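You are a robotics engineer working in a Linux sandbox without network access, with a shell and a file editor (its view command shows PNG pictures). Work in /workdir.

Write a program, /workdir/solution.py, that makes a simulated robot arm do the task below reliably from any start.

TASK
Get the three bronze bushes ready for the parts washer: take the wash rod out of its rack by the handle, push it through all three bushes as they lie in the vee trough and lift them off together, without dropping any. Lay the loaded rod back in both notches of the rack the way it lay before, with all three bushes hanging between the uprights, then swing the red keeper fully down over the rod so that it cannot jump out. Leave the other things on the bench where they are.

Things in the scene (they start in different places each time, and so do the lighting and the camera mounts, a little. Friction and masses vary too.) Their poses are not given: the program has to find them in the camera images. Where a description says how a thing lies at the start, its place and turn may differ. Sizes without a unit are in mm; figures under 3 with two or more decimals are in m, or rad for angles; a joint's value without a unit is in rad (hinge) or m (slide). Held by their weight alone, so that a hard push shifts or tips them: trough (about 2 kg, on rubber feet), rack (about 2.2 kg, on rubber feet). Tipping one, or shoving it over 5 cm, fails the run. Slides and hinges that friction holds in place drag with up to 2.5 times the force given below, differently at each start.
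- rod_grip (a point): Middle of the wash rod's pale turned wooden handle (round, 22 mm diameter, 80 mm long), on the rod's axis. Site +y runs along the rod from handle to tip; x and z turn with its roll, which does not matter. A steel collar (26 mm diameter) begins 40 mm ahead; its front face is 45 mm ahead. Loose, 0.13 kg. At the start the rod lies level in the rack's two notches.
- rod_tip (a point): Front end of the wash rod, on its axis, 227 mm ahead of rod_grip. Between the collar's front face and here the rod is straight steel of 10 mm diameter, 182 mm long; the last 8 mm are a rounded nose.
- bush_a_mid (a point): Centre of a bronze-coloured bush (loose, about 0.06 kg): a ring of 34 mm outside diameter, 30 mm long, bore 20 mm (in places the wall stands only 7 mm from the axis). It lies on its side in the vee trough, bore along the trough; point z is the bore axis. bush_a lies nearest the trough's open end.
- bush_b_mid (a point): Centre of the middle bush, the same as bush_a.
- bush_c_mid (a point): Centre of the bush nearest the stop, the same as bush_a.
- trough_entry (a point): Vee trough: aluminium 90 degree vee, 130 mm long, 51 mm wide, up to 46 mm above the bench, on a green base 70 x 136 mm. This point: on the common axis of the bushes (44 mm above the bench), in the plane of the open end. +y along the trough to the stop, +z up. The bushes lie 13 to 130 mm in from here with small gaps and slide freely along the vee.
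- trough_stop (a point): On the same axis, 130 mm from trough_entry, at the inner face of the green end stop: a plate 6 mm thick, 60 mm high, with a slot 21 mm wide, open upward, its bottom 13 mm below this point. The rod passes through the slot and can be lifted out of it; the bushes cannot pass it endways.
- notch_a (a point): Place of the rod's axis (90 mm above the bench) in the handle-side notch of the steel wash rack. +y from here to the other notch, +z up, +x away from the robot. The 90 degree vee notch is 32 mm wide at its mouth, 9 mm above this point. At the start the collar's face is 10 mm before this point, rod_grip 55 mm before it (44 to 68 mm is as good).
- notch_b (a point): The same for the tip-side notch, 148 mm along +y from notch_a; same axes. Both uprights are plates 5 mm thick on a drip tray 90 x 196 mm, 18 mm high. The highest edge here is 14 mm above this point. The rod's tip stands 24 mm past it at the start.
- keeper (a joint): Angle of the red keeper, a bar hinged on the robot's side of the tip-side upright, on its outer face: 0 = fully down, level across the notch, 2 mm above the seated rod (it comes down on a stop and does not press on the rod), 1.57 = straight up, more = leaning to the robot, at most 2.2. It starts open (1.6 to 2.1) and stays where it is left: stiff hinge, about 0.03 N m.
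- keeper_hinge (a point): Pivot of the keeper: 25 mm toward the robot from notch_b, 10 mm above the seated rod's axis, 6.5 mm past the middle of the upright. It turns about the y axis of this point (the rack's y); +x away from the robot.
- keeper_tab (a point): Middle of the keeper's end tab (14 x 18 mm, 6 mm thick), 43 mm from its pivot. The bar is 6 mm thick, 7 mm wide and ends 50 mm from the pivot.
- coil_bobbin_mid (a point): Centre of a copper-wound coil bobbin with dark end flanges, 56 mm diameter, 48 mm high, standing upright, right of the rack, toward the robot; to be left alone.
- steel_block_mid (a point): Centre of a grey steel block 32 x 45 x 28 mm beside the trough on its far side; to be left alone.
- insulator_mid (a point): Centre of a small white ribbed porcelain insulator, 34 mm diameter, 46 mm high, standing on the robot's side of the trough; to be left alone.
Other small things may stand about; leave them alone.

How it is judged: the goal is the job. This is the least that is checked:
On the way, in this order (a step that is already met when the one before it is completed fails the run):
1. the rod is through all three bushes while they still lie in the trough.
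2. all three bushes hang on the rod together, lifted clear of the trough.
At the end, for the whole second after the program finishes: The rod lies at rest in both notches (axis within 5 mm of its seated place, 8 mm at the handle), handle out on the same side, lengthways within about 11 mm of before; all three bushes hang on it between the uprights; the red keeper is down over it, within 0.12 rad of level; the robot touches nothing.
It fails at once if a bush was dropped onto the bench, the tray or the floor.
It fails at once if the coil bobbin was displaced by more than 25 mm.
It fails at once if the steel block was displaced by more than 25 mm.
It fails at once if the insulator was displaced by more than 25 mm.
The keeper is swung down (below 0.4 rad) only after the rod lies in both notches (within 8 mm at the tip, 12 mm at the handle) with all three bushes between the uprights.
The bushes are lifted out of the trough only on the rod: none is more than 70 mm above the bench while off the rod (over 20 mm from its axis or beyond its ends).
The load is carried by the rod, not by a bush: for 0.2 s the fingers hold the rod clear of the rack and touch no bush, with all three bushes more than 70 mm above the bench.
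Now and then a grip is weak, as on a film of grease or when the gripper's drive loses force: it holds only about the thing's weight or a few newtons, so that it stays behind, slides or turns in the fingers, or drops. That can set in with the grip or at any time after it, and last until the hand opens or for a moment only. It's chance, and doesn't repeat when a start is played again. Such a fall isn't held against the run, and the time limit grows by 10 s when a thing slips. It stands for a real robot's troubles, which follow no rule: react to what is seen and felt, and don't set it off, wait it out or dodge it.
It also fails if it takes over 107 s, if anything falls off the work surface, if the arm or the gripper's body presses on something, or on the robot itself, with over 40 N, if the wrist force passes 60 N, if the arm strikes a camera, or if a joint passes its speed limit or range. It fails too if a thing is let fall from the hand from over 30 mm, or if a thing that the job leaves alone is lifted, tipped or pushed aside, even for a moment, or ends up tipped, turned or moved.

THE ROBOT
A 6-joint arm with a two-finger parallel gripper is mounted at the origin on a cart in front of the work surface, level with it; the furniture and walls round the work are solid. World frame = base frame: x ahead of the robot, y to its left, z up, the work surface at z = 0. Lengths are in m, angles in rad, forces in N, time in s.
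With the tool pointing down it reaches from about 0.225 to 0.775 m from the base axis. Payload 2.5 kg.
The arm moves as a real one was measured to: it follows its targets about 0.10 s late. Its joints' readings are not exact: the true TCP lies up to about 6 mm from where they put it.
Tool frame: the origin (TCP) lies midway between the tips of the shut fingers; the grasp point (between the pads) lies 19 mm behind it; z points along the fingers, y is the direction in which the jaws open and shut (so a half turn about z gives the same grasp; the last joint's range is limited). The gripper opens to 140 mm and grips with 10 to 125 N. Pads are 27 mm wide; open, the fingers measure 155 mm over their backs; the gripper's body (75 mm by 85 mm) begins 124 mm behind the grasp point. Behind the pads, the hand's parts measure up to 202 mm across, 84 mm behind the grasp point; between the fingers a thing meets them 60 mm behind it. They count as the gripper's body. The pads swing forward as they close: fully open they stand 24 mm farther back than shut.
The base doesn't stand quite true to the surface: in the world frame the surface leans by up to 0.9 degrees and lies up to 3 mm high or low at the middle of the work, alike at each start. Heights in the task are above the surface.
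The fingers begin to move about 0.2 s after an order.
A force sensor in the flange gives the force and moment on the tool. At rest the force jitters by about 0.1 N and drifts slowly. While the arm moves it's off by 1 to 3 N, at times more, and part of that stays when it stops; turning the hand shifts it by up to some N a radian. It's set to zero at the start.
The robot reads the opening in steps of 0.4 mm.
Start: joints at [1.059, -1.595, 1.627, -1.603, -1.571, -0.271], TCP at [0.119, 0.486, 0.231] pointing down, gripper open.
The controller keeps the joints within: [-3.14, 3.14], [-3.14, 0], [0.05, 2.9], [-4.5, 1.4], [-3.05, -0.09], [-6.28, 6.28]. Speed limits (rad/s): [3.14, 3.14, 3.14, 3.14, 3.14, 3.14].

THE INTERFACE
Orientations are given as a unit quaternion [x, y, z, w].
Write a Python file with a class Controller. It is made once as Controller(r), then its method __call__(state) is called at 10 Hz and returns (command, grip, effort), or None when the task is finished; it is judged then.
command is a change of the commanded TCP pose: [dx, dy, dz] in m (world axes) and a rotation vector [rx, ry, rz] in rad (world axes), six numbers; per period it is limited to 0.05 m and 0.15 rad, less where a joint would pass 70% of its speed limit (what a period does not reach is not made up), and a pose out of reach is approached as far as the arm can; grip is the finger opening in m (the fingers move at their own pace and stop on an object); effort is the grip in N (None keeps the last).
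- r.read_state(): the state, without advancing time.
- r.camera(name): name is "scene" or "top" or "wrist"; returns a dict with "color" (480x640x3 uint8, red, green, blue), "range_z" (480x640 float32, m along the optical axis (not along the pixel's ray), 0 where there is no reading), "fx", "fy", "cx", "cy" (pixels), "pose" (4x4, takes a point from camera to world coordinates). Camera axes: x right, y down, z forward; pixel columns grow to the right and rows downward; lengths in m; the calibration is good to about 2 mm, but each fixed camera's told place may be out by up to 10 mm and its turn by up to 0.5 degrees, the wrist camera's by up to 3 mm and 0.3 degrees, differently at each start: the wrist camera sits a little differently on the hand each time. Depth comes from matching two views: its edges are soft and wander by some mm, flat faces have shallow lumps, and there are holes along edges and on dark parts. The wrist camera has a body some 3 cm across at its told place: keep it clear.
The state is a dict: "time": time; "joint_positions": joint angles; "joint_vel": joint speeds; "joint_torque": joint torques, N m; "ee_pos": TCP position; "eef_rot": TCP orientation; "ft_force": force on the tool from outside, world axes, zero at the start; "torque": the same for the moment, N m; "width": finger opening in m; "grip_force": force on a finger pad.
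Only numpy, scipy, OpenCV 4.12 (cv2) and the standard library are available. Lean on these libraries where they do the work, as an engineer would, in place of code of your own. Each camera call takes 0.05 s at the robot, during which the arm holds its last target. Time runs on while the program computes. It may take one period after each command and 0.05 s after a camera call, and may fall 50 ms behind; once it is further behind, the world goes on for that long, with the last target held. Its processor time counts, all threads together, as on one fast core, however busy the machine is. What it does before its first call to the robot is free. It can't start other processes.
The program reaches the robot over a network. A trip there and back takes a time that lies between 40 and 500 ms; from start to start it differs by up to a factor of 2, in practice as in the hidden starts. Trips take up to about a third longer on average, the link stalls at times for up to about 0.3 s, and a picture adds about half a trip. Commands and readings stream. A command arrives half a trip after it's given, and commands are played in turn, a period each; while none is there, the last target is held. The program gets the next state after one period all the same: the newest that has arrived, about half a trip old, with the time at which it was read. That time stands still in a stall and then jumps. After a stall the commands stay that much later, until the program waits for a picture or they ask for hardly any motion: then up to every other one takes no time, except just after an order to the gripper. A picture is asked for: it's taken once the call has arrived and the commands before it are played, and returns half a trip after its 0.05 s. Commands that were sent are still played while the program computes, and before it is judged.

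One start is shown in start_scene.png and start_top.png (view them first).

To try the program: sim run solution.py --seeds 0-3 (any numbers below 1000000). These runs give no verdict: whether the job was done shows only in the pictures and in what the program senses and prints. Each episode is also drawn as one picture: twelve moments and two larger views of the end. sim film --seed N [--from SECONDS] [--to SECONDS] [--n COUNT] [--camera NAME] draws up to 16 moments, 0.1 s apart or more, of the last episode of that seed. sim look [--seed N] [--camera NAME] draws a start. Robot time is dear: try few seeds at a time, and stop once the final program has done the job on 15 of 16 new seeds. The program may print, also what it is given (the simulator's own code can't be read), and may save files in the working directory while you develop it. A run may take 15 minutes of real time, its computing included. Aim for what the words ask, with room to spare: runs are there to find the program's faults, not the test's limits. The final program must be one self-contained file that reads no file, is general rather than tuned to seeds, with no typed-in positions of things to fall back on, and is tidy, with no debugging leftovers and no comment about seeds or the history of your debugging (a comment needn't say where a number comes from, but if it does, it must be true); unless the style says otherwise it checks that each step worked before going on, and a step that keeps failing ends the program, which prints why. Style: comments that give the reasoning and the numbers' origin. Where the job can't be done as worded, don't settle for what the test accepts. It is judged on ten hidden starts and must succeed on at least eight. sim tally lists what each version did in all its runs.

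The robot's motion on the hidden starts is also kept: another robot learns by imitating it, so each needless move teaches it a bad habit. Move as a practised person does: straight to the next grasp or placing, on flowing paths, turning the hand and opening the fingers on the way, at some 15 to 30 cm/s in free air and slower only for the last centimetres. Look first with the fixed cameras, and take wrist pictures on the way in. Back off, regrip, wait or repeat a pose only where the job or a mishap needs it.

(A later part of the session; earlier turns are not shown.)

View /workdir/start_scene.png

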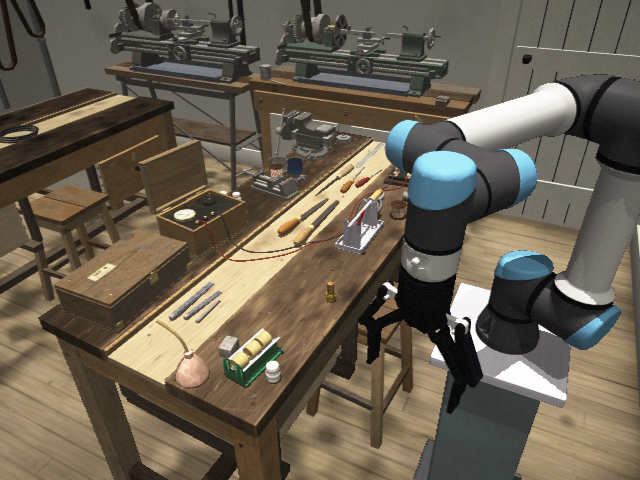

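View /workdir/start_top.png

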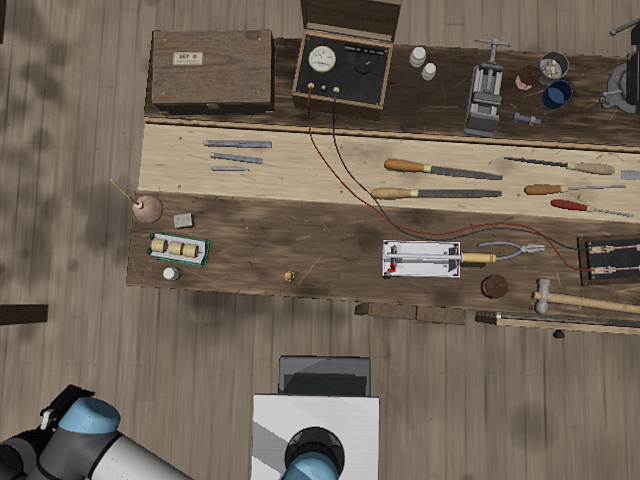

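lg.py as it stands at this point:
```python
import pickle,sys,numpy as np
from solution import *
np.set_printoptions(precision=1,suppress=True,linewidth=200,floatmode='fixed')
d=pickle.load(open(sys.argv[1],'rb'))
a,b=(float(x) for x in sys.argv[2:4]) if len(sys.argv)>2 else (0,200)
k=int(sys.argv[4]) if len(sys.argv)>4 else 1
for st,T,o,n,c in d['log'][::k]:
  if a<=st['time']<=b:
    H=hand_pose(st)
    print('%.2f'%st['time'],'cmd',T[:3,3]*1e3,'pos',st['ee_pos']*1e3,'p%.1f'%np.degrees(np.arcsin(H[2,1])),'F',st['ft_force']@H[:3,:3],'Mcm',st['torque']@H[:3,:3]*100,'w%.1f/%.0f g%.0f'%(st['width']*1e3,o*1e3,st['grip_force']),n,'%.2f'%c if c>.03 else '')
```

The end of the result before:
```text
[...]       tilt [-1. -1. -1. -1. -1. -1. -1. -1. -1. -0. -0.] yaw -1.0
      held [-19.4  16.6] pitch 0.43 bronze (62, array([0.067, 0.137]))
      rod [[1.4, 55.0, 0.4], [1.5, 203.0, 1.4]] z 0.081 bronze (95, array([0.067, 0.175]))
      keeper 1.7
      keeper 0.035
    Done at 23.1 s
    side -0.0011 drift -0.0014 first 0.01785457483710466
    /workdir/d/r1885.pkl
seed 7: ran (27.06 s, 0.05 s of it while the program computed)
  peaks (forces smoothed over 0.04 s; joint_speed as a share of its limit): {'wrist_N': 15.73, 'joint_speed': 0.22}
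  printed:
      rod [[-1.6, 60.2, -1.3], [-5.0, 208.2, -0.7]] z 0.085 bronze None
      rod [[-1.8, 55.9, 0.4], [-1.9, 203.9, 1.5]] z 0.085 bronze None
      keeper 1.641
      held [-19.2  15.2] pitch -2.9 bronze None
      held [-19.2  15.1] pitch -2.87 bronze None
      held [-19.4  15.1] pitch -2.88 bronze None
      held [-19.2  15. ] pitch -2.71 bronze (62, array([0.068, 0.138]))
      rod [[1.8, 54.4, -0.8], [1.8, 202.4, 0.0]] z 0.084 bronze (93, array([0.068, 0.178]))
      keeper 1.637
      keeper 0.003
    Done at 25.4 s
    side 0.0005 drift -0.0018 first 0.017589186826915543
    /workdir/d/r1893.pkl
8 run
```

```bash
cd /workdir; sim film --seed 16 --from 19.0 --to 20.1 --n 12 --camera wrist; python3 lg.py d/r1869.pkl 6.4 12.6 | cut -c1-200;  python3 lg.py d/r1869.pkl 24.5 28; echo; python3 lg.py d/r1893.pkl 7.5 12.5
```

```text
picture: /workdir/pics/part_0_16.png
6.40 cmd [ 491.2 -309.5   68.8] pos [ 491.1 -309.4   75.4] p-0.1 F [-0.1 -0.3 -0.1] Mcm [ 1.4 -2.5  0.9] w60.1/0 g0 grasp L-0.02~0.05 0.09
6.80 cmd [ 491.2 -309.5   68.8] pos [ 491.2 -309.5   68.8] p-0.1 F [-0.4  0.3  0.2] Mcm [ 2.1 -1.1 -1.2] w29.5/0 g0 grasp 0.11
6.89 cmd [ 491.2 -309.5   72.3] pos [ 490.8 -309.6   68.9] p-0.1 F [-6.2  1.3  4.1] Mcm [ 33.3 194.6  21.3] w16.3/0 g110 fetch_bushes/carry/follow 0.04
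7.00 cmd [ 491.2 -309.5   80.8] pos [ 490.7 -309.6   68.9] p-0.1 F [-5.7  0.9  3.8] Mcm [ 29.6 180.6  19.8] w16.3/0 g110 fetch_bushes/carry/follow L-0.31~0.00 
7.10 cmd [ 491.2 -309.5   89.7] pos [ 490.7 -309.6   68.9] p-0.1 F [-5.6  1.1  3.1] Mcm [ 22.1 172.5  18.3] w16.3/0 g110 fetch_bushes/carry/follow L-0.28~0.00 
7.20 cmd [ 491.2 -309.4   97.0] pos [ 490.9 -309.4   70.7] p-0.1 F [-0.3  0.8 -2.6] Mcm [-8.2 -7.3 -1.0] w16.3/0 g109 fetch_bushes/carry/follow L-0.20~0.02 
7.30 cmd [ 491.2 -308.8  105.1] pos [ 491.0 -309.3   76.8] p-0.1 F [-0.5  0.1 -2.9] Mcm [-6.8 -2.5 -0.4] w16.3/0 g109 fetch_bushes/carry/follow L0.10~0.04 
7.39 cmd [ 491.0 -304.0  118.9] pos [ 491.1 -309.4   84.6] p-0.1 F [ 0.1  0.5 -1.6] Mcm [-4.3 -1.0 -0.4] w16.3/0 g109 fetch_bushes/carry/follow L0.09~0.03 
7.50 cmd [ 490.4 -291.3  132.5] pos [ 491.2 -309.5   93.4] p-0.1 F [-0.1  0.0 -1.2] Mcm [-7.7 -2.7 -0.1] w16.3/0 g109 fetch_bushes/carry/follow L0.06~0.01 
7.60 cmd [ 489.4 -269.6  142.3] pos [ 491.1 -309.0  100.6] p-0.1 F [ 0.2  0.0 -2.3] Mcm [-14.1  -4.2  -0.8] w16.3/0 g109 fetch_bushes/carry/follow L0.08~0.01 
7.70 cmd [ 488.2 -242.4  147.0] pos [ 490.9 -306.3  111.3] p-0.1 F [-0.3 -0.5 -2.4] Mcm [-20.7  -4.3  -0.3] w16.3/0 g109 fetch_bushes/carry/follow L0.09~0.04 
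7.79 cmd [ 487.0 -214.8  149.1] pos [ 490.7 -298.9  123.6] p-0.2 F [-1.3 -1.0 -2.2] Mcm [-16.8  -1.0  -0.7] w16.3/0 g109 fetch_bushes/carry/follow L0.06~0.07 
7.89 cmd [ 485.8 -187.1  151.3] pos [ 490.1 -282.9  135.6] p-0.3 F [-0.3 -1.1 -1.3] Mcm [-17.7  -2.3   0.4] w16.3/0 g109 fetch_bushes/carry/follow L-0.05~0.09 
8.00 cmd [ 484.6 -159.5  153.4] pos [ 489.2 -257.2  144.0] p-0.5 F [-0.1 -1.2 -1.5] Mcm [-10.6  -0.2  -0.6] w16.3/0 g109 fetch_bushes/carry/follow L-0.01~0.09 
8.09 cmd [ 483.3 -131.9  155.6] pos [ 488.1 -232.4  147.6] p-0.6 F [ 0.3 -0.6 -0.6] Mcm [-4.6 -1.1 -1.0] w16.3/0 g109 fetch_bushes/carry/follow L0.04~0.06 
8.20 cmd [ 482.1 -104.3  157.7] pos [ 486.7 -202.4  150.1] p-0.8 F [-0.1 -0.3 -1.5] Mcm [-3.6 -0.7 -1.7] w16.3/0 g109 fetch_bushes/carry/follow L0.07~0.02 
8.30 cmd [480.9 -76.6 159.9] pos [ 485.5 -174.8  152.2] p-1.0 F [-0.5 -0.2 -0.3] Mcm [-3.5  0.4 -0.4] w16.3/0 g109 fetch_bushes/carry/follow L0.08~0.01 
8.40 cmd [479.7 -49.8 159.4] pos [ 484.3 -147.1  154.4] p-1.2 F [-0.1  0.4 -1.4] Mcm [-1.7  0.3 -1.4] w16.3/0 g109 fetch_bushes/carry/follow L0.09~0.01 
8.49 cmd [478.8 -29.5 152.2] pos [ 483.2 -121.8  156.3] p-1.4 F [ 0.7  0.2 -1.6] Mcm [-0.0 -1.6 -0.1] w16.3/0 g109 fetch_bushes/carry/follow L0.08~0.01 
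8.60 cmd [478.2 -15.7 139.0] pos [481.9 -91.9 158.6] p-1.6 F [-0.5 -0.3 -1.8] Mcm [ 0.7 -0.9  0.1] w16.3/0 g109 fetch_bushes/carry/follow L0.07~0.01 
8.69 cmd [477.8  -7.3 118.6] pos [480.8 -67.0 159.5] p-1.7 F [-0.1 -0.9 -1.7] Mcm [3.2 0.6 0.1] w16.3/0 g109 fetch_bushes/carry/follow L0.08~0.02 
8.80 cmd [477.7  -4.9  94.0] pos [479.7 -41.3 155.8] p-1.9 F [-0.5  0.1 -0.5] Mcm [16.9  3.8 -0.5] w16.3/0 g109 fetch_bushes/carry/follow L0.15~0.06 
8.90 cmd [477.7  -4.9  75.6] pos [478.9 -23.9 146.0] p-2.0 F [-0.4  0.9 -0.4] Mcm [14.0  5.5  0.4] w16.3/0 g109 fetch_bushes/carry/follow L0.09~0.10 
8.99 cmd [477.7  -4.9  64.1] pos [478.5 -13.2 131.1] p-2.1 F [-0.6  0.5 -1.0] Mcm [8.7 2.9 0.6] w16.3/0 g109 fetch_bushes/carry/follow L0.12~0.10 
9.10 cmd [477.7  -4.9  57.8] pos [478.2  -6.7 107.4] p-2.1 F [-0.1 -0.1 -1.9] Mcm [10.2 -0.4  0.4] w16.3/0 g109 fetch_bushes/carry/follow L0.17~0.09 
9.20 cmd [477.7  -4.9  47.7] pos [477.8  -5.1  86.1] p-2.1 F [-0.7  0.3 -1.6] Mcm [ 3.7 -1.2 -0.6] w16.3/0 g109 fetch_bushes/carry/follow L0.12~0.05 
9.30 cmd [477.7  -4.9  40.2] pos [477.5  -4.9  70.8] p-2.2 F [-0.7  0.4 -2.4] Mcm [ 0.6 -0.9 -0.2] w16.3/0 g109 fetch_bushes/carry/follow L0.11~0.07 
9.40 cmd [477.7  -4.9  34.3] pos [477.5  -4.9  61.5] p-2.2 F [ 0.1  0.5 -1.4] Mcm [0.2 2.8 0.5] w16.3/0 g109 fetch_bushes/carry/follow L0.10~0.07 
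9.50 cmd [477.7  -4.9  30.9] pos [477.8  -4.9  53.0] p-2.2 F [ 0.1  1.0 -1.0] Mcm [ 2.6 -0.8 -1.0] w16.3/0 g109 fetch_bushes/carry/follow L0.10~0.02 
9.60 cmd [477.7  -4.9  30.9] pos [477.6  -4.9  44.4] p-2.2 F [-0.2  0.9 -2.0] Mcm [ 0.5  0.8 -1.1] w16.3/0 g109 fetch_bushes/check_hold/look L0.07~0.01 
9.70 cmd [478.2  -2.1  30.9] pos [477.6  -4.9  37.5] p-2.2 F [ 0.3  0.9 -1.0] Mcm [ 1.8 -0.8 -0.6] w16.3/0 g109 fetch_bushes/push_through/follow L0.10~0.03 0.10
10.10 cmd [479.0   2.7  30.9] pos [477.6  -4.9  30.8] p-2.2 F [ 0.2  0.1 -1.1] Mcm [0.3 0.8 0.7] w15.9/0 g109 fetch_bushes/push_through/follow 
10.19 cmd [479.7   7.5  30.9] pos [477.6  -4.9  30.8] p-2.2 F [ 0.2 -0.3 -1.1] Mcm [-4.6  1.5  0.6] w15.9/0 g109 fetch_bushes/push_through/follow 
10.30 cmd [480.5  12.3  30.9] pos [477.9  -3.1  30.8] p-2.2 F [-0.4 -0.8 -1.3] Mcm [-4.1  0.5 -0.9] w15.9/0 g109 fetch_bushes/push_through/follow L0.10~0.03 
10.40 cmd [481.3  17.2  30.9] pos [478.5   0.6  30.8] p-2.2 F [ 0.1 -0.5 -2.0] Mcm [-1.6 -0.4 -0.4] w15.9/0 g109 fetch_bushes/push_through/follow L0.08~0.03 
10.50 cmd [482.1  22.0  30.8] pos [479.3   5.2  30.8] p-2.2 F [-0.1 -0.8 -1.5] Mcm [-14.0   3.3   1.8] w15.9/0 g109 fetch_bushes/push_through/follow L0.08~0.02 
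10.59 cmd [482.8  26.8  30.8] pos [480.0   9.6  30.8] p-2.2 F [-0.4 -0.3 -2.0] Mcm [-3.7  2.6  0.1] w15.9/0 g109 fetch_bushes/push_through/follow L0.23~0.01 
10.70 cmd [483.6  31.6  30.8] pos [480.8  14.9  30.8] p-2.2 F [-0.6 -0.2 -2.0] Mcm [-4.7  1.7  1.1] w15.9/0 g109 fetch_bushes/push_through/follow L0.13~0.01 
10.79 cmd [484.4  36.4  30.8] pos [481.5  19.2  30.8] p-2.2 F [-0.6 -0.3 -2.3] Mcm [-11.7   4.6   0.8] w15.9/0 g109 fetch_bushes/push_through/follow L0.15~0.01 
10.90 cmd [485.1  41.2  30.8] pos [482.3  24.4  30.7] p-2.2 F [-0.5 -0.8 -1.7] Mcm [-26.0   5.3   0.2] w15.9/0 g109 fetch_bushes/push_through/follow L0.21~0.01 
11.00 cmd [484.6  37.5  30.8] pos [483.1  29.1  30.7] p-2.2 F [-1.0 -6.0 -1.4] Mcm [-196.7   17.3    5.0] w15.9/0 g109 fetch_bushes/push_through/follow L0.36~0.01 
11.09 cmd [483.3  30.0  30.8] pos [483.8  32.2  30.8] p-2.3 F [ -1.0 -11.8  -0.6] Mcm [-363.2   18.5    2.5] w15.9/0 g109 fetch_bushes/push_through/follow L2.09~0.02 
11.20 cmd [482.0  21.9  30.8] pos [484.7  37.4  30.8] p-2.3 F [-0.2 -9.1 -0.5] Mcm [-300.2    2.7   -3.2] w15.9/0 g109 fetch_bushes/push_through/follow L3.71~0.02 
11.30 cmd [480.7  13.7  30.9] pos [484.7  37.8  30.8] p-2.2 F [ 0.4 -2.3 -1.3] Mcm [-92.2  -6.5  -4.3] w15.9/0 g109 fetch_bushes/push_through/follow L3.23~0.06 
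11.40 cmd [479.4   5.6  30.9] pos [483.8  33.3  30.7] p-2.2 F [ 0.4  1.2 -1.5] Mcm [6.9 0.4 0.4] w15.9/0 g109 fetch_bushes/push_through/follow L1.17~0.06 
11.50 cmd [478.2  -1.9  30.9] pos [482.6  25.7  30.7] p-2.2 F [-0.1  0.6 -1.7] Mcm [ 0.8  0.2 -0.4] w15.9/0 g109 fetch_bushes/push_through/follow L0.11~0.04 
11.59 cmd [477.7  -4.9  30.9] pos [481.4  18.2  30.8] p-2.2 F [-0.3  1.2 -1.1] Mcm [-0.0  0.9 -1.0] w15.9/0 g109 fetch_bushes/push_through/follow L0.10~0.02 
11.69 cmd [477.7  -4.9  30.9] pos [480.1  10.1  30.8] p-2.2 F [-0.2  1.1 -2.2] Mcm [ 0.2 -0.7 -0.9] w15.9/0 g109 recover/put_away/look L0.10~0.01 
11.79 cmd [477.8  -4.7  32.5] pos [478.8   2.3  30.8] p-2.2 F [ 0.6  0.3 -1.8] Mcm [-7.4  1.0 -0.7] w15.9/0 g109 recover/put_away/level_out/follow L0.09~0.01 0.07
12.18 cmd [477.8  -4.2  37.1] pos [477.6  -4.9  30.8] p-2.2 F [-0.1  0.8 -1.4] Mcm [1.3 0.6 0.2] w15.9/0 g109 recover/put_away/level_out/follow 
12.28 cmd [477.9  -3.6  41.7] pos [477.6  -4.9  30.8] p-2.1 F [ 0.0  1.3 -1.7] Mcm [ 4.0 -0.3 -0.8] w15.9/0 g109 recover/put_away/level_out/follow 
12.38 cmd [477.9  -3.5  43.3] pos [477.6  -4.6  31.7] p-1.6 F [-0.3  1.8 -2.3] Mcm [ 8.4 -0.0  0.2] w15.9/0 g109 recover/put_away/level_out/follow L0.09~0.03 
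12.48 cmd [477.9  -3.5  43.3] pos [477.5  -4.1  34.8] p0.2 F [ 0.2  0.5 -2.1] Mcm [-4.2  0.3 -0.6] w15.9/0 g109 recover/put_away/look L0.08~0.05 
12.58 cmd [477.9  -3.5  46.7] pos [477.7  -3.8  39.3] p2.6 F [ 0.1 -0.4 -1.8] Mcm [-24.2   0.5  -0.5] w15.9/0 g109 recover/put_away/carry/follow L0.10~0.02 0.09
24.55 cmd [ 491.3 -309.3  104.3] pos [ 491.1 -309.2   76.6] p-0.1 F [-0.1  0.8 -3.0] Mcm [-5.5 -0.9 -0.5] w16.3/0 g110 fetch_bushes/carry/follow L-0.07~0.04 
24.65 cmd [ 491.3 -308.2  118.4] pos [ 491.2 -309.3   85.0] p-0.1 F [ 0.1  0.6 -2.4] Mcm [-3.8 -1.9  0.1] w16.3/0 g110 fetch_bushes/carry/follow L-0.06~0.03 
24.74 cmd [ 491.1 -304.9  130.1] pos [ 491.3 -309.4   92.3] p-0.1 F [-0.1 -0.1 -2.0] Mcm [-6.9 -1.9 -0.9] w16.3/0 g110 fetch_bushes/carry/follow L-0.08~0.00 
24.84 cmd [ 491.1 -303.5  134.9] pos [ 491.3 -309.3  100.0] p-0.1 F [-0.2 -0.0 -2.1] Mcm [-7.9 -2.5 -0.1] w16.3/0 g110 fetch_bushes/carry/follow L-0.05~0.00 
24.95 cmd [ 491.1 -303.5  134.9] pos [ 491.1 -308.5  111.8] p-0.1 F [-0.4 -0.1 -2.0] Mcm [-11.4  -2.1  -0.8] w16.3/0 g110 fetch_bushes/carry/check_hold/look L-0.06~0.03 
25.05 cmd [ 491.1 -302.8  137.4] pos [ 491.2 -306.4  124.2] p-0.1 F [-1.3  0.2 -0.8] Mcm [-2.2  0.7 -0.2] w16.3/0 g110 fetch_bushes/carry/follow L-0.05~0.02 0.08
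25.43 cmd [ 490.9 -298.1  145.7] pos [ 491.0 -303.5  134.8] p-0.1 F [-0.0  0.4 -2.1] Mcm [-4.1 -1.7  0.0] w16.3/0 g110 fetch_bushes/carry/follow 
25.53 cmd [ 490.6 -286.8  157.0] pos [ 491.0 -303.4  134.8] p-0.1 F [-0.1  0.4 -2.4] Mcm [-6.7 -0.4 -0.5] w16.3/0 g110 fetch_bushes/carry/follow 
25.63 cmd [ 490.0 -268.0  164.9] pos [ 491.0 -303.0  136.3] p-0.1 F [-0.3 -0.7 -3.2] Mcm [-16.3  -1.8  -0.2] w16.3/0 g110 fetch_bushes/carry/follow L-0.06~0.01 
25.73 cmd [ 489.1 -242.5  166.7] pos [ 490.8 -299.9  141.9] p-0.1 F [ 0.0 -0.9 -2.3] Mcm [-23.9  -2.2  -0.5] w16.3/0 g110 fetch_bushes/carry/follow L-0.03~0.05 
25.83 cmd [ 488.3 -215.8  164.8] pos [ 490.6 -291.7  151.6] p-0.1 F [-0.1 -2.2 -1.1] Mcm [-20.2  -1.1  -0.1] w16.3/0 g104 fetch_bushes/carry/follow L-0.04~0.07 
25.93 cmd [ 487.4 -189.0  162.8] pos [ 490.3 -276.4  160.7] p-0.2 F [-1.1 -0.6 -1.6] Mcm [-25.0   1.5  -1.0] w15.9/0 g110 fetch_bushes/carry/follow L-0.12~0.07 
26.03 cmd [ 486.5 -162.3  160.8] pos [ 489.7 -254.3  165.5] p-0.3 F [-0.1  0.3 -0.8] Mcm [-12.9   0.4  -1.2] w15.9/0 g110 fetch_bushes/carry/follow L-0.07~0.08 
26.13 cmd [ 485.7 -135.5  158.7] pos [ 489.0 -228.4  165.5] p-0.4 F [-0.8  0.5 -1.7] Mcm [-7.8  0.4 -1.9] w15.9/0 g110 fetch_bushes/carry/follow L-0.09~0.06 
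26.23 cmd [ 484.8 -108.8  156.7] pos [ 488.1 -201.6  163.7] p-0.5 F [ 0.7 -0.7 -1.5] Mcm [-4.2 -0.2 -0.1] w15.9/0 g110 fetch_bushes/carry/follow L-0.06~0.02 
26.33 cmd [484.0 -82.0 154.7] pos [ 487.2 -174.8  161.7] p-0.5 F [-0.6  0.1 -1.4] Mcm [-4.0 -0.9  0.2] w15.9/0 g110 fetch_bushes/carry/follow L-0.07~0.00 
26.43 cmd [483.1 -55.3 152.7] pos [ 486.3 -148.1  159.7] p-0.6 F [-0.2  0.3 -2.6] Mcm [-5.7  0.4  1.2] w15.9/0 g110 fetch_bushes/carry/follow L-0.06~0.00 
26.53 cmd [482.2 -28.7 149.6] pos [ 485.5 -121.3  157.6] p-0.7 F [ 0.3 -1.4 -1.3] Mcm [-4.3  0.9 -0.1] w15.9/0 g110 fetch_bushes/carry/follow L-0.04~0.00 
26.63 cmd [481.5  -5.9 140.9] pos [484.6 -94.6 155.6] p-0.8 F [ 0.2 -1.0 -0.9] Mcm [-3.2  2.3  1.5] w15.9/0 g110 fetch_bushes/carry/follow L-0.05~0.00 
26.73 cmd [481.0   9.9 127.1] pos [483.7 -67.9 153.6] p-0.9 F [ 0.9 -0.4 -0.1] Mcm [-4.0  0.3  0.5] w15.9/0 g110 fetch_bushes/carry/follow L-0.06~0.00 
26.83 cmd [480.7  20.1 107.8] pos [482.9 -41.3 150.9] p-1.0 F [-0.4  1.4 -1.0] Mcm [7.0 3.0 0.6] w15.9/0 g110 fetch_bushes/carry/follow L-0.05~0.01 
26.93 cmd [480.5  24.2  85.6] pos [482.2 -17.0 144.7] p-1.0 F [-0.1  0.9 -0.2] Mcm [16.3  4.6  0.6] w15.9/0 g110 fetch_bushes/carry/follow L-0.09~0.05 
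27.03 cmd [480.5  24.5  69.2] pos [481.6   2.0 133.3] p-1.1 F [-0.2  0.0 -0.4] Mcm [15.9  6.7  0.7] w15.9/0 g110 fetch_bushes/carry/follow L-0.10~0.08 
27.13 cmd [480.5  24.5  59.3] pos [481.2  14.8 116.6] p-1.1 F [-0.7  1.2 -1.0] Mcm [15.6  5.1 -0.4] w15.9/0 g110 fetch_bushes/carry/follow L-0.07~0.09 
27.23 cmd [480.5  24.5  53.2] pos [480.9  21.8  95.9] p-1.1 F [ 0.5  0.6 -0.7] Mcm [10.5  1.1  0.2] w15.9/0 g110 fetch_bushes/carry/follow L-0.07~0.08 
27.33 cmd [480.5  24.5  43.0] pos [480.4  24.2  77.1] p-1.1 F [-0.9  0.9 -2.0] Mcm [ 0.7  0.4 -2.3] w15.9/0 g110 fetch_bushes/carry/follow L-0.05~0.06 
27.43 cmd [480.5  24.5  36.1] pos [480.3  24.5  64.1] p-1.2 F [ 0.1  0.8 -1.9] Mcm [-2.6 -0.2 -1.3] w15.9/0 g110 fetch_bushes/carry/follow L-0.03~0.07 
27.52 cmd [480.5  24.5  30.4] pos [480.3  24.5  56.6] p-1.2 F [ 0.2  0.3 -1.2] Mcm [-2.9  3.7  0.2] w15.9/0 g110 fetch_bushes/carry/follow L-0.04~0.06 
27.63 cmd [480.5  24.5  27.2] pos [480.5  24.5  47.6] p-1.2 F [ 0.1 -0.0 -2.0] Mcm [-4.1 -1.3 -2.0] w15.9/0 g110 fetch_bushes/carry/follow L-0.05~0.01 
27.73 cmd [480.5  24.5  27.2] pos [480.4  24.5  39.4] p-1.2 F [-0.1 -0.1 -1.0] Mcm [-3.9  1.1  0.3] w15.9/0 g110 fetch_bushes/check_hold/look L-0.04~0.01 
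27.83 cmd [480.5  24.5  27.2] pos [480.4  24.5  33.1] p-1.2 F [-0.1 -0.0 -1.3] Mcm [-3.9 -0.4 -0.3] w15.9/0 g110 recover/put_away/look L-0.04~0.02 0.08

7.54 cmd [ 475.2 -380.4   91.0] pos [ 474.7 -380.7   70.5] p-0.2 F [-5.1  1.1  2.7] Mcm [  7.4 150.2  14.8] w16.3/0 g109 fetch_bushes/carry/follow L-0.15~0.00 
7.64 cmd [ 475.2 -380.4   99.3] pos [ 475.0 -380.4   72.2] p-0.1 F [-0.3  1.2 -1.7] Mcm [ 3.0 15.6  9.4] w19.7/0 g38 fetch_bushes/carry/follow L-0.03~0.02 
7.74 cmd [ 475.3 -380.0  105.4] pos [ 475.0 -380.3   78.2] p-0.1 F [-0.6  1.3 -2.3] Mcm [ 6.6 15.4  9.1] w19.7/0 g37 fetch_bushes/carry/follow L0.02~0.04 
7.83 cmd [ 475.8 -375.4  114.8] pos [ 475.1 -380.4   85.9] p-0.1 F [-0.3  1.1 -2.5] Mcm [-4.0 -1.7  0.2] w15.9/0 g114 fetch_bushes/carry/follow L-0.02~0.03 
7.94 cmd [ 477.5 -362.3  122.5] pos [ 475.2 -380.4   95.2] p-0.2 F [-0.5  1.1 -1.5] Mcm [-4.6  0.2 -0.3] w15.9/0 g114 fetch_bushes/carry/follow L0.08~0.00 
8.04 cmd [ 480.2 -340.7  126.0] pos [ 475.3 -380.2  102.4] p-0.2 F [-0.5  0.1 -1.9] Mcm [-15.7   0.7  -0.7] w15.9/0 g114 fetch_bushes/carry/follow L0.08~0.01 
8.13 cmd [ 483.6 -313.9  125.3] pos [ 475.4 -377.6  109.5] p-0.1 F [-1.1  0.4 -1.4] Mcm [-20.6   2.8   2.2] w15.9/0 g114 fetch_bushes/carry/follow L0.13~0.03 
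8.24 cmd [ 487.0 -286.8  122.9] pos [ 476.8 -368.0  118.6] p-0.2 F [-1.0 -1.4 -1.3] Mcm [-28.7   8.0   0.2] w15.9/0 g114 fetch_bushes/carry/follow L0.07~0.06 
8.34 cmd [ 490.4 -259.7  120.5] pos [ 479.1 -350.5  124.0] p-0.2 F [-0.4 -0.8 -1.9] Mcm [-22.0   5.4   0.4] w15.9/0 g114 fetch_bushes/carry/follow L0.10~0.09 
8.44 cmd [ 493.9 -232.6  118.1] pos [ 482.3 -326.4  125.4] p-0.2 F [-0.7  1.3 -1.0] Mcm [-8.6  2.8  0.5] w15.9/0 g114 fetch_bushes/carry/follow L0.08~0.08 
8.54 cmd [ 497.3 -205.5  115.7] pos [ 485.6 -299.8  124.0] p-0.2 F [-1.3  2.8 -1.4] Mcm [16.9 -6.7 -0.0] w15.9/0 g114 fetch_bushes/carry/follow L0.06~0.04 
8.63 cmd [ 499.3 -189.2  114.2] pos [ 488.6 -276.6  122.0] p-0.2 F [ 0.4 -0.1 -1.0] Mcm [-11.3  -0.1  -0.5] w15.9/0 g114 fetch_bushes/carry/follow L-0.09~0.02 
8.73 cmd [ 500.2 -182.5  113.6] pos [ 491.9 -249.9  119.6] p-0.2 F [-0.8 -0.6 -1.5] Mcm [-6.3  0.9  0.6] w15.9/0 g114 fetch_bushes/carry/follow L0.11~0.02 
8.83 cmd [ 500.2 -182.5  113.6] pos [ 495.4 -222.8  117.2] p-0.2 F [-0.1  0.6 -1.1] Mcm [-4.2 -1.4 -1.7] w15.9/0 g114 fetch_bushes/carry/check_hold/look L0.10~0.00 
8.93 cmd [ 500.5 -179.8  113.4] pos [ 498.0 -200.4  115.2] p-0.2 F [-0.4  1.0 -1.2] Mcm [ 8.9 -2.4  0.0] w15.9/0 g114 fetch_bushes/carry/follow L0.22~0.05 0.10
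9.33 cmd [ 501.8 -169.6  112.4] pos [ 500.1 -182.4  113.5] p-0.2 F [-0.7  0.1 -1.5] Mcm [-6.3  1.2 -0.1] w15.9/0 g114 fetch_bushes/carry/follow 
9.44 cmd [ 504.0 -152.5  110.9] pos [ 500.1 -182.4  113.5] p-0.2 F [-0.9 -0.5 -1.3] Mcm [-12.0   1.7   0.3] w15.9/0 g114 fetch_bushes/carry/follow 
9.54 cmd [ 507.0 -128.6  108.8] pos [ 500.3 -180.8  113.4] p-0.2 F [-0.7 -0.6 -1.4] Mcm [-23.2   3.9   1.4] w15.9/0 g114 fetch_bushes/carry/follow L0.12~0.02 
9.64 cmd [ 510.5 -101.1  106.3] pos [ 501.2 -174.0  112.7] p-0.2 F [-0.8 -0.7 -0.7] Mcm [-27.7   5.2   0.4] w15.9/0 g114 fetch_bushes/carry/follow L0.12~0.05 
9.74 cmd [513.9 -73.7 103.2] pos [ 503.0 -160.2  111.5] p-0.2 F [-0.8 -1.3 -1.4] Mcm [-26.3   4.6   0.9] w15.9/0 g114 fetch_bushes/carry/follow L0.12~0.07 
9.84 cmd [517.1 -48.1  95.6] pos [ 505.7 -139.8  109.7] p-0.2 F [-0.3  1.1 -1.1] Mcm [3.3 0.9 0.4] w15.9/0 g114 fetch_bushes/carry/follow L0.12~0.07 
9.94 cmd [518.5 -37.7  88.4] pos [ 508.8 -115.9  107.5] p-0.2 F [-0.1 -1.3 -0.8] Mcm [-13.3   4.4  -0.6] w15.9/0 g114 fetch_bushes/carry/follow L-0.09~0.04 
10.04 cmd [519.0 -33.4  85.4] pos [512.2 -89.0 104.8] p-0.2 F [-0.8  0.6 -1.5] Mcm [-4.9  1.9  0.3] w15.9/0 g114 fetch_bushes/carry/follow L0.09~0.03 
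10.14 cmd [519.0 -33.4  85.4] pos [515.7 -62.6  99.6] p-0.2 F [-0.2  1.6 -1.4] Mcm [17.2 -2.6 -1.3] w15.9/0 g114 fetch_bushes/carry/check_hold/look L0.11~0.03 
10.24 cmd [519.3 -31.3  84.2] pos [517.7 -44.5  92.4] p-0.2 F [-0.1  1.9 -1.5] Mcm [15.8 -2.5  0.5] w15.9/0 g114 fetch_bushes/carry/follow L0.12~0.09 0.08
10.63 cmd [520.0 -25.8  77.0] pos [518.9 -33.4  85.3] p-0.2 F [-0.6  0.2 -1.0] Mcm [-6.7  1.0  0.3] w15.9/0 g114 fetch_bushes/carry/follow 
10.74 cmd [520.6 -20.9  64.4] pos [518.9 -33.4  85.3] p-0.2 F [-0.4  0.2 -0.9] Mcm [-10.3   1.1  -1.3] w15.9/0 g114 fetch_bushes/carry/follow 
10.84 cmd [520.7 -19.9  55.8] pos [519.1 -32.2  84.6] p-0.2 F [-0.9 -0.3  0.0] Mcm [-15.6   3.6   0.6] w15.9/0 g114 fetch_bushes/carry/follow L0.12~0.01 
10.94 cmd [520.7 -19.8  49.8] pos [519.8 -28.3  80.0] p-0.2 F [-0.2 -0.1 -0.3] Mcm [-6.1  3.2  0.5] w15.9/0 g114 fetch_bushes/carry/follow L0.12~0.05 
11.04 cmd [520.7 -19.8  39.7] pos [520.4 -23.4  70.1] p-0.2 F [-0.4  1.6 -1.1] Mcm [2.7 1.5 0.6] w15.9/0 g114 fetch_bushes/carry/follow L0.08~0.05 
11.13 cmd [520.7 -19.8  33.2] pos [520.5 -20.7  60.7] p-0.2 F [-0.5  1.0 -2.1] Mcm [-1.1  0.4 -0.5] w15.9/0 g114 fetch_bushes/carry/follow L0.08~0.02 
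11.24 cmd [520.7 -19.8  27.6] pos [520.6 -19.9  53.1] p-0.2 F [-0.6  0.3 -0.4] Mcm [-3.8  3.2  0.4] w15.9/0 g114 fetch_bushes/carry/follow L0.12~0.04 
11.34 cmd [520.7 -19.8  24.5] pos [520.8 -19.9  45.0] p-0.2 F [ 0.3  0.3 -0.5] Mcm [-5.9 -0.7  0.7] w15.9/0 g114 fetch_bushes/carry/follow L0.10~0.01 
11.37 cmd [520.7 -19.8  24.5] pos [520.7 -19.9  42.8] p-0.2 F [-0.6  0.7 -1.9] Mcm [-6.4  1.7  1.2] w15.9/0 g114 fetch_bushes/check_hold/look 
11.37 cmd [520.7 -19.9  24.7] pos [520.7 -19.9  42.8] p-0.2 F [-0.6  0.7 -1.9] Mcm [-6.4  1.7  1.2] w15.9/0 g114 fetch_bushes/push_through/follow 0.10
12.18 cmd [520.7 -19.9  25.1] pos [520.6 -19.8  24.4] p-0.2 F [-0.0  0.2 -1.2] Mcm [-7.1 -1.1  0.6] w15.9/0 g114 fetch_bushes/push_through/follow 
12.29 cmd [520.7 -19.9  25.4] pos [520.6 -19.9  24.4] p-0.2 F [-0.2  0.5 -1.2] Mcm [-2.9  1.3 -0.0] w15.9/0 g114 fetch_bushes/push_through/follow 
12.39 cmd [521.0 -17.1  25.3] pos [520.6 -19.7  24.5] p0.3 F [-0.6  0.9 -0.9] Mcm [-2.7  1.3 -0.2] w15.9/0 g114 fetch_bushes/push_through/follow L0.10~0.01 
12.49 cmd [521.4 -12.2  25.3] pos [520.6 -19.8  24.8] p1.3 F [-0.6  0.3 -0.9] Mcm [-14.6   0.9  -0.3] w15.9/0 g114 fetch_bushes/push_through/follow L0.11~0.02
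```

View /workdir/pics/part_0_16.png

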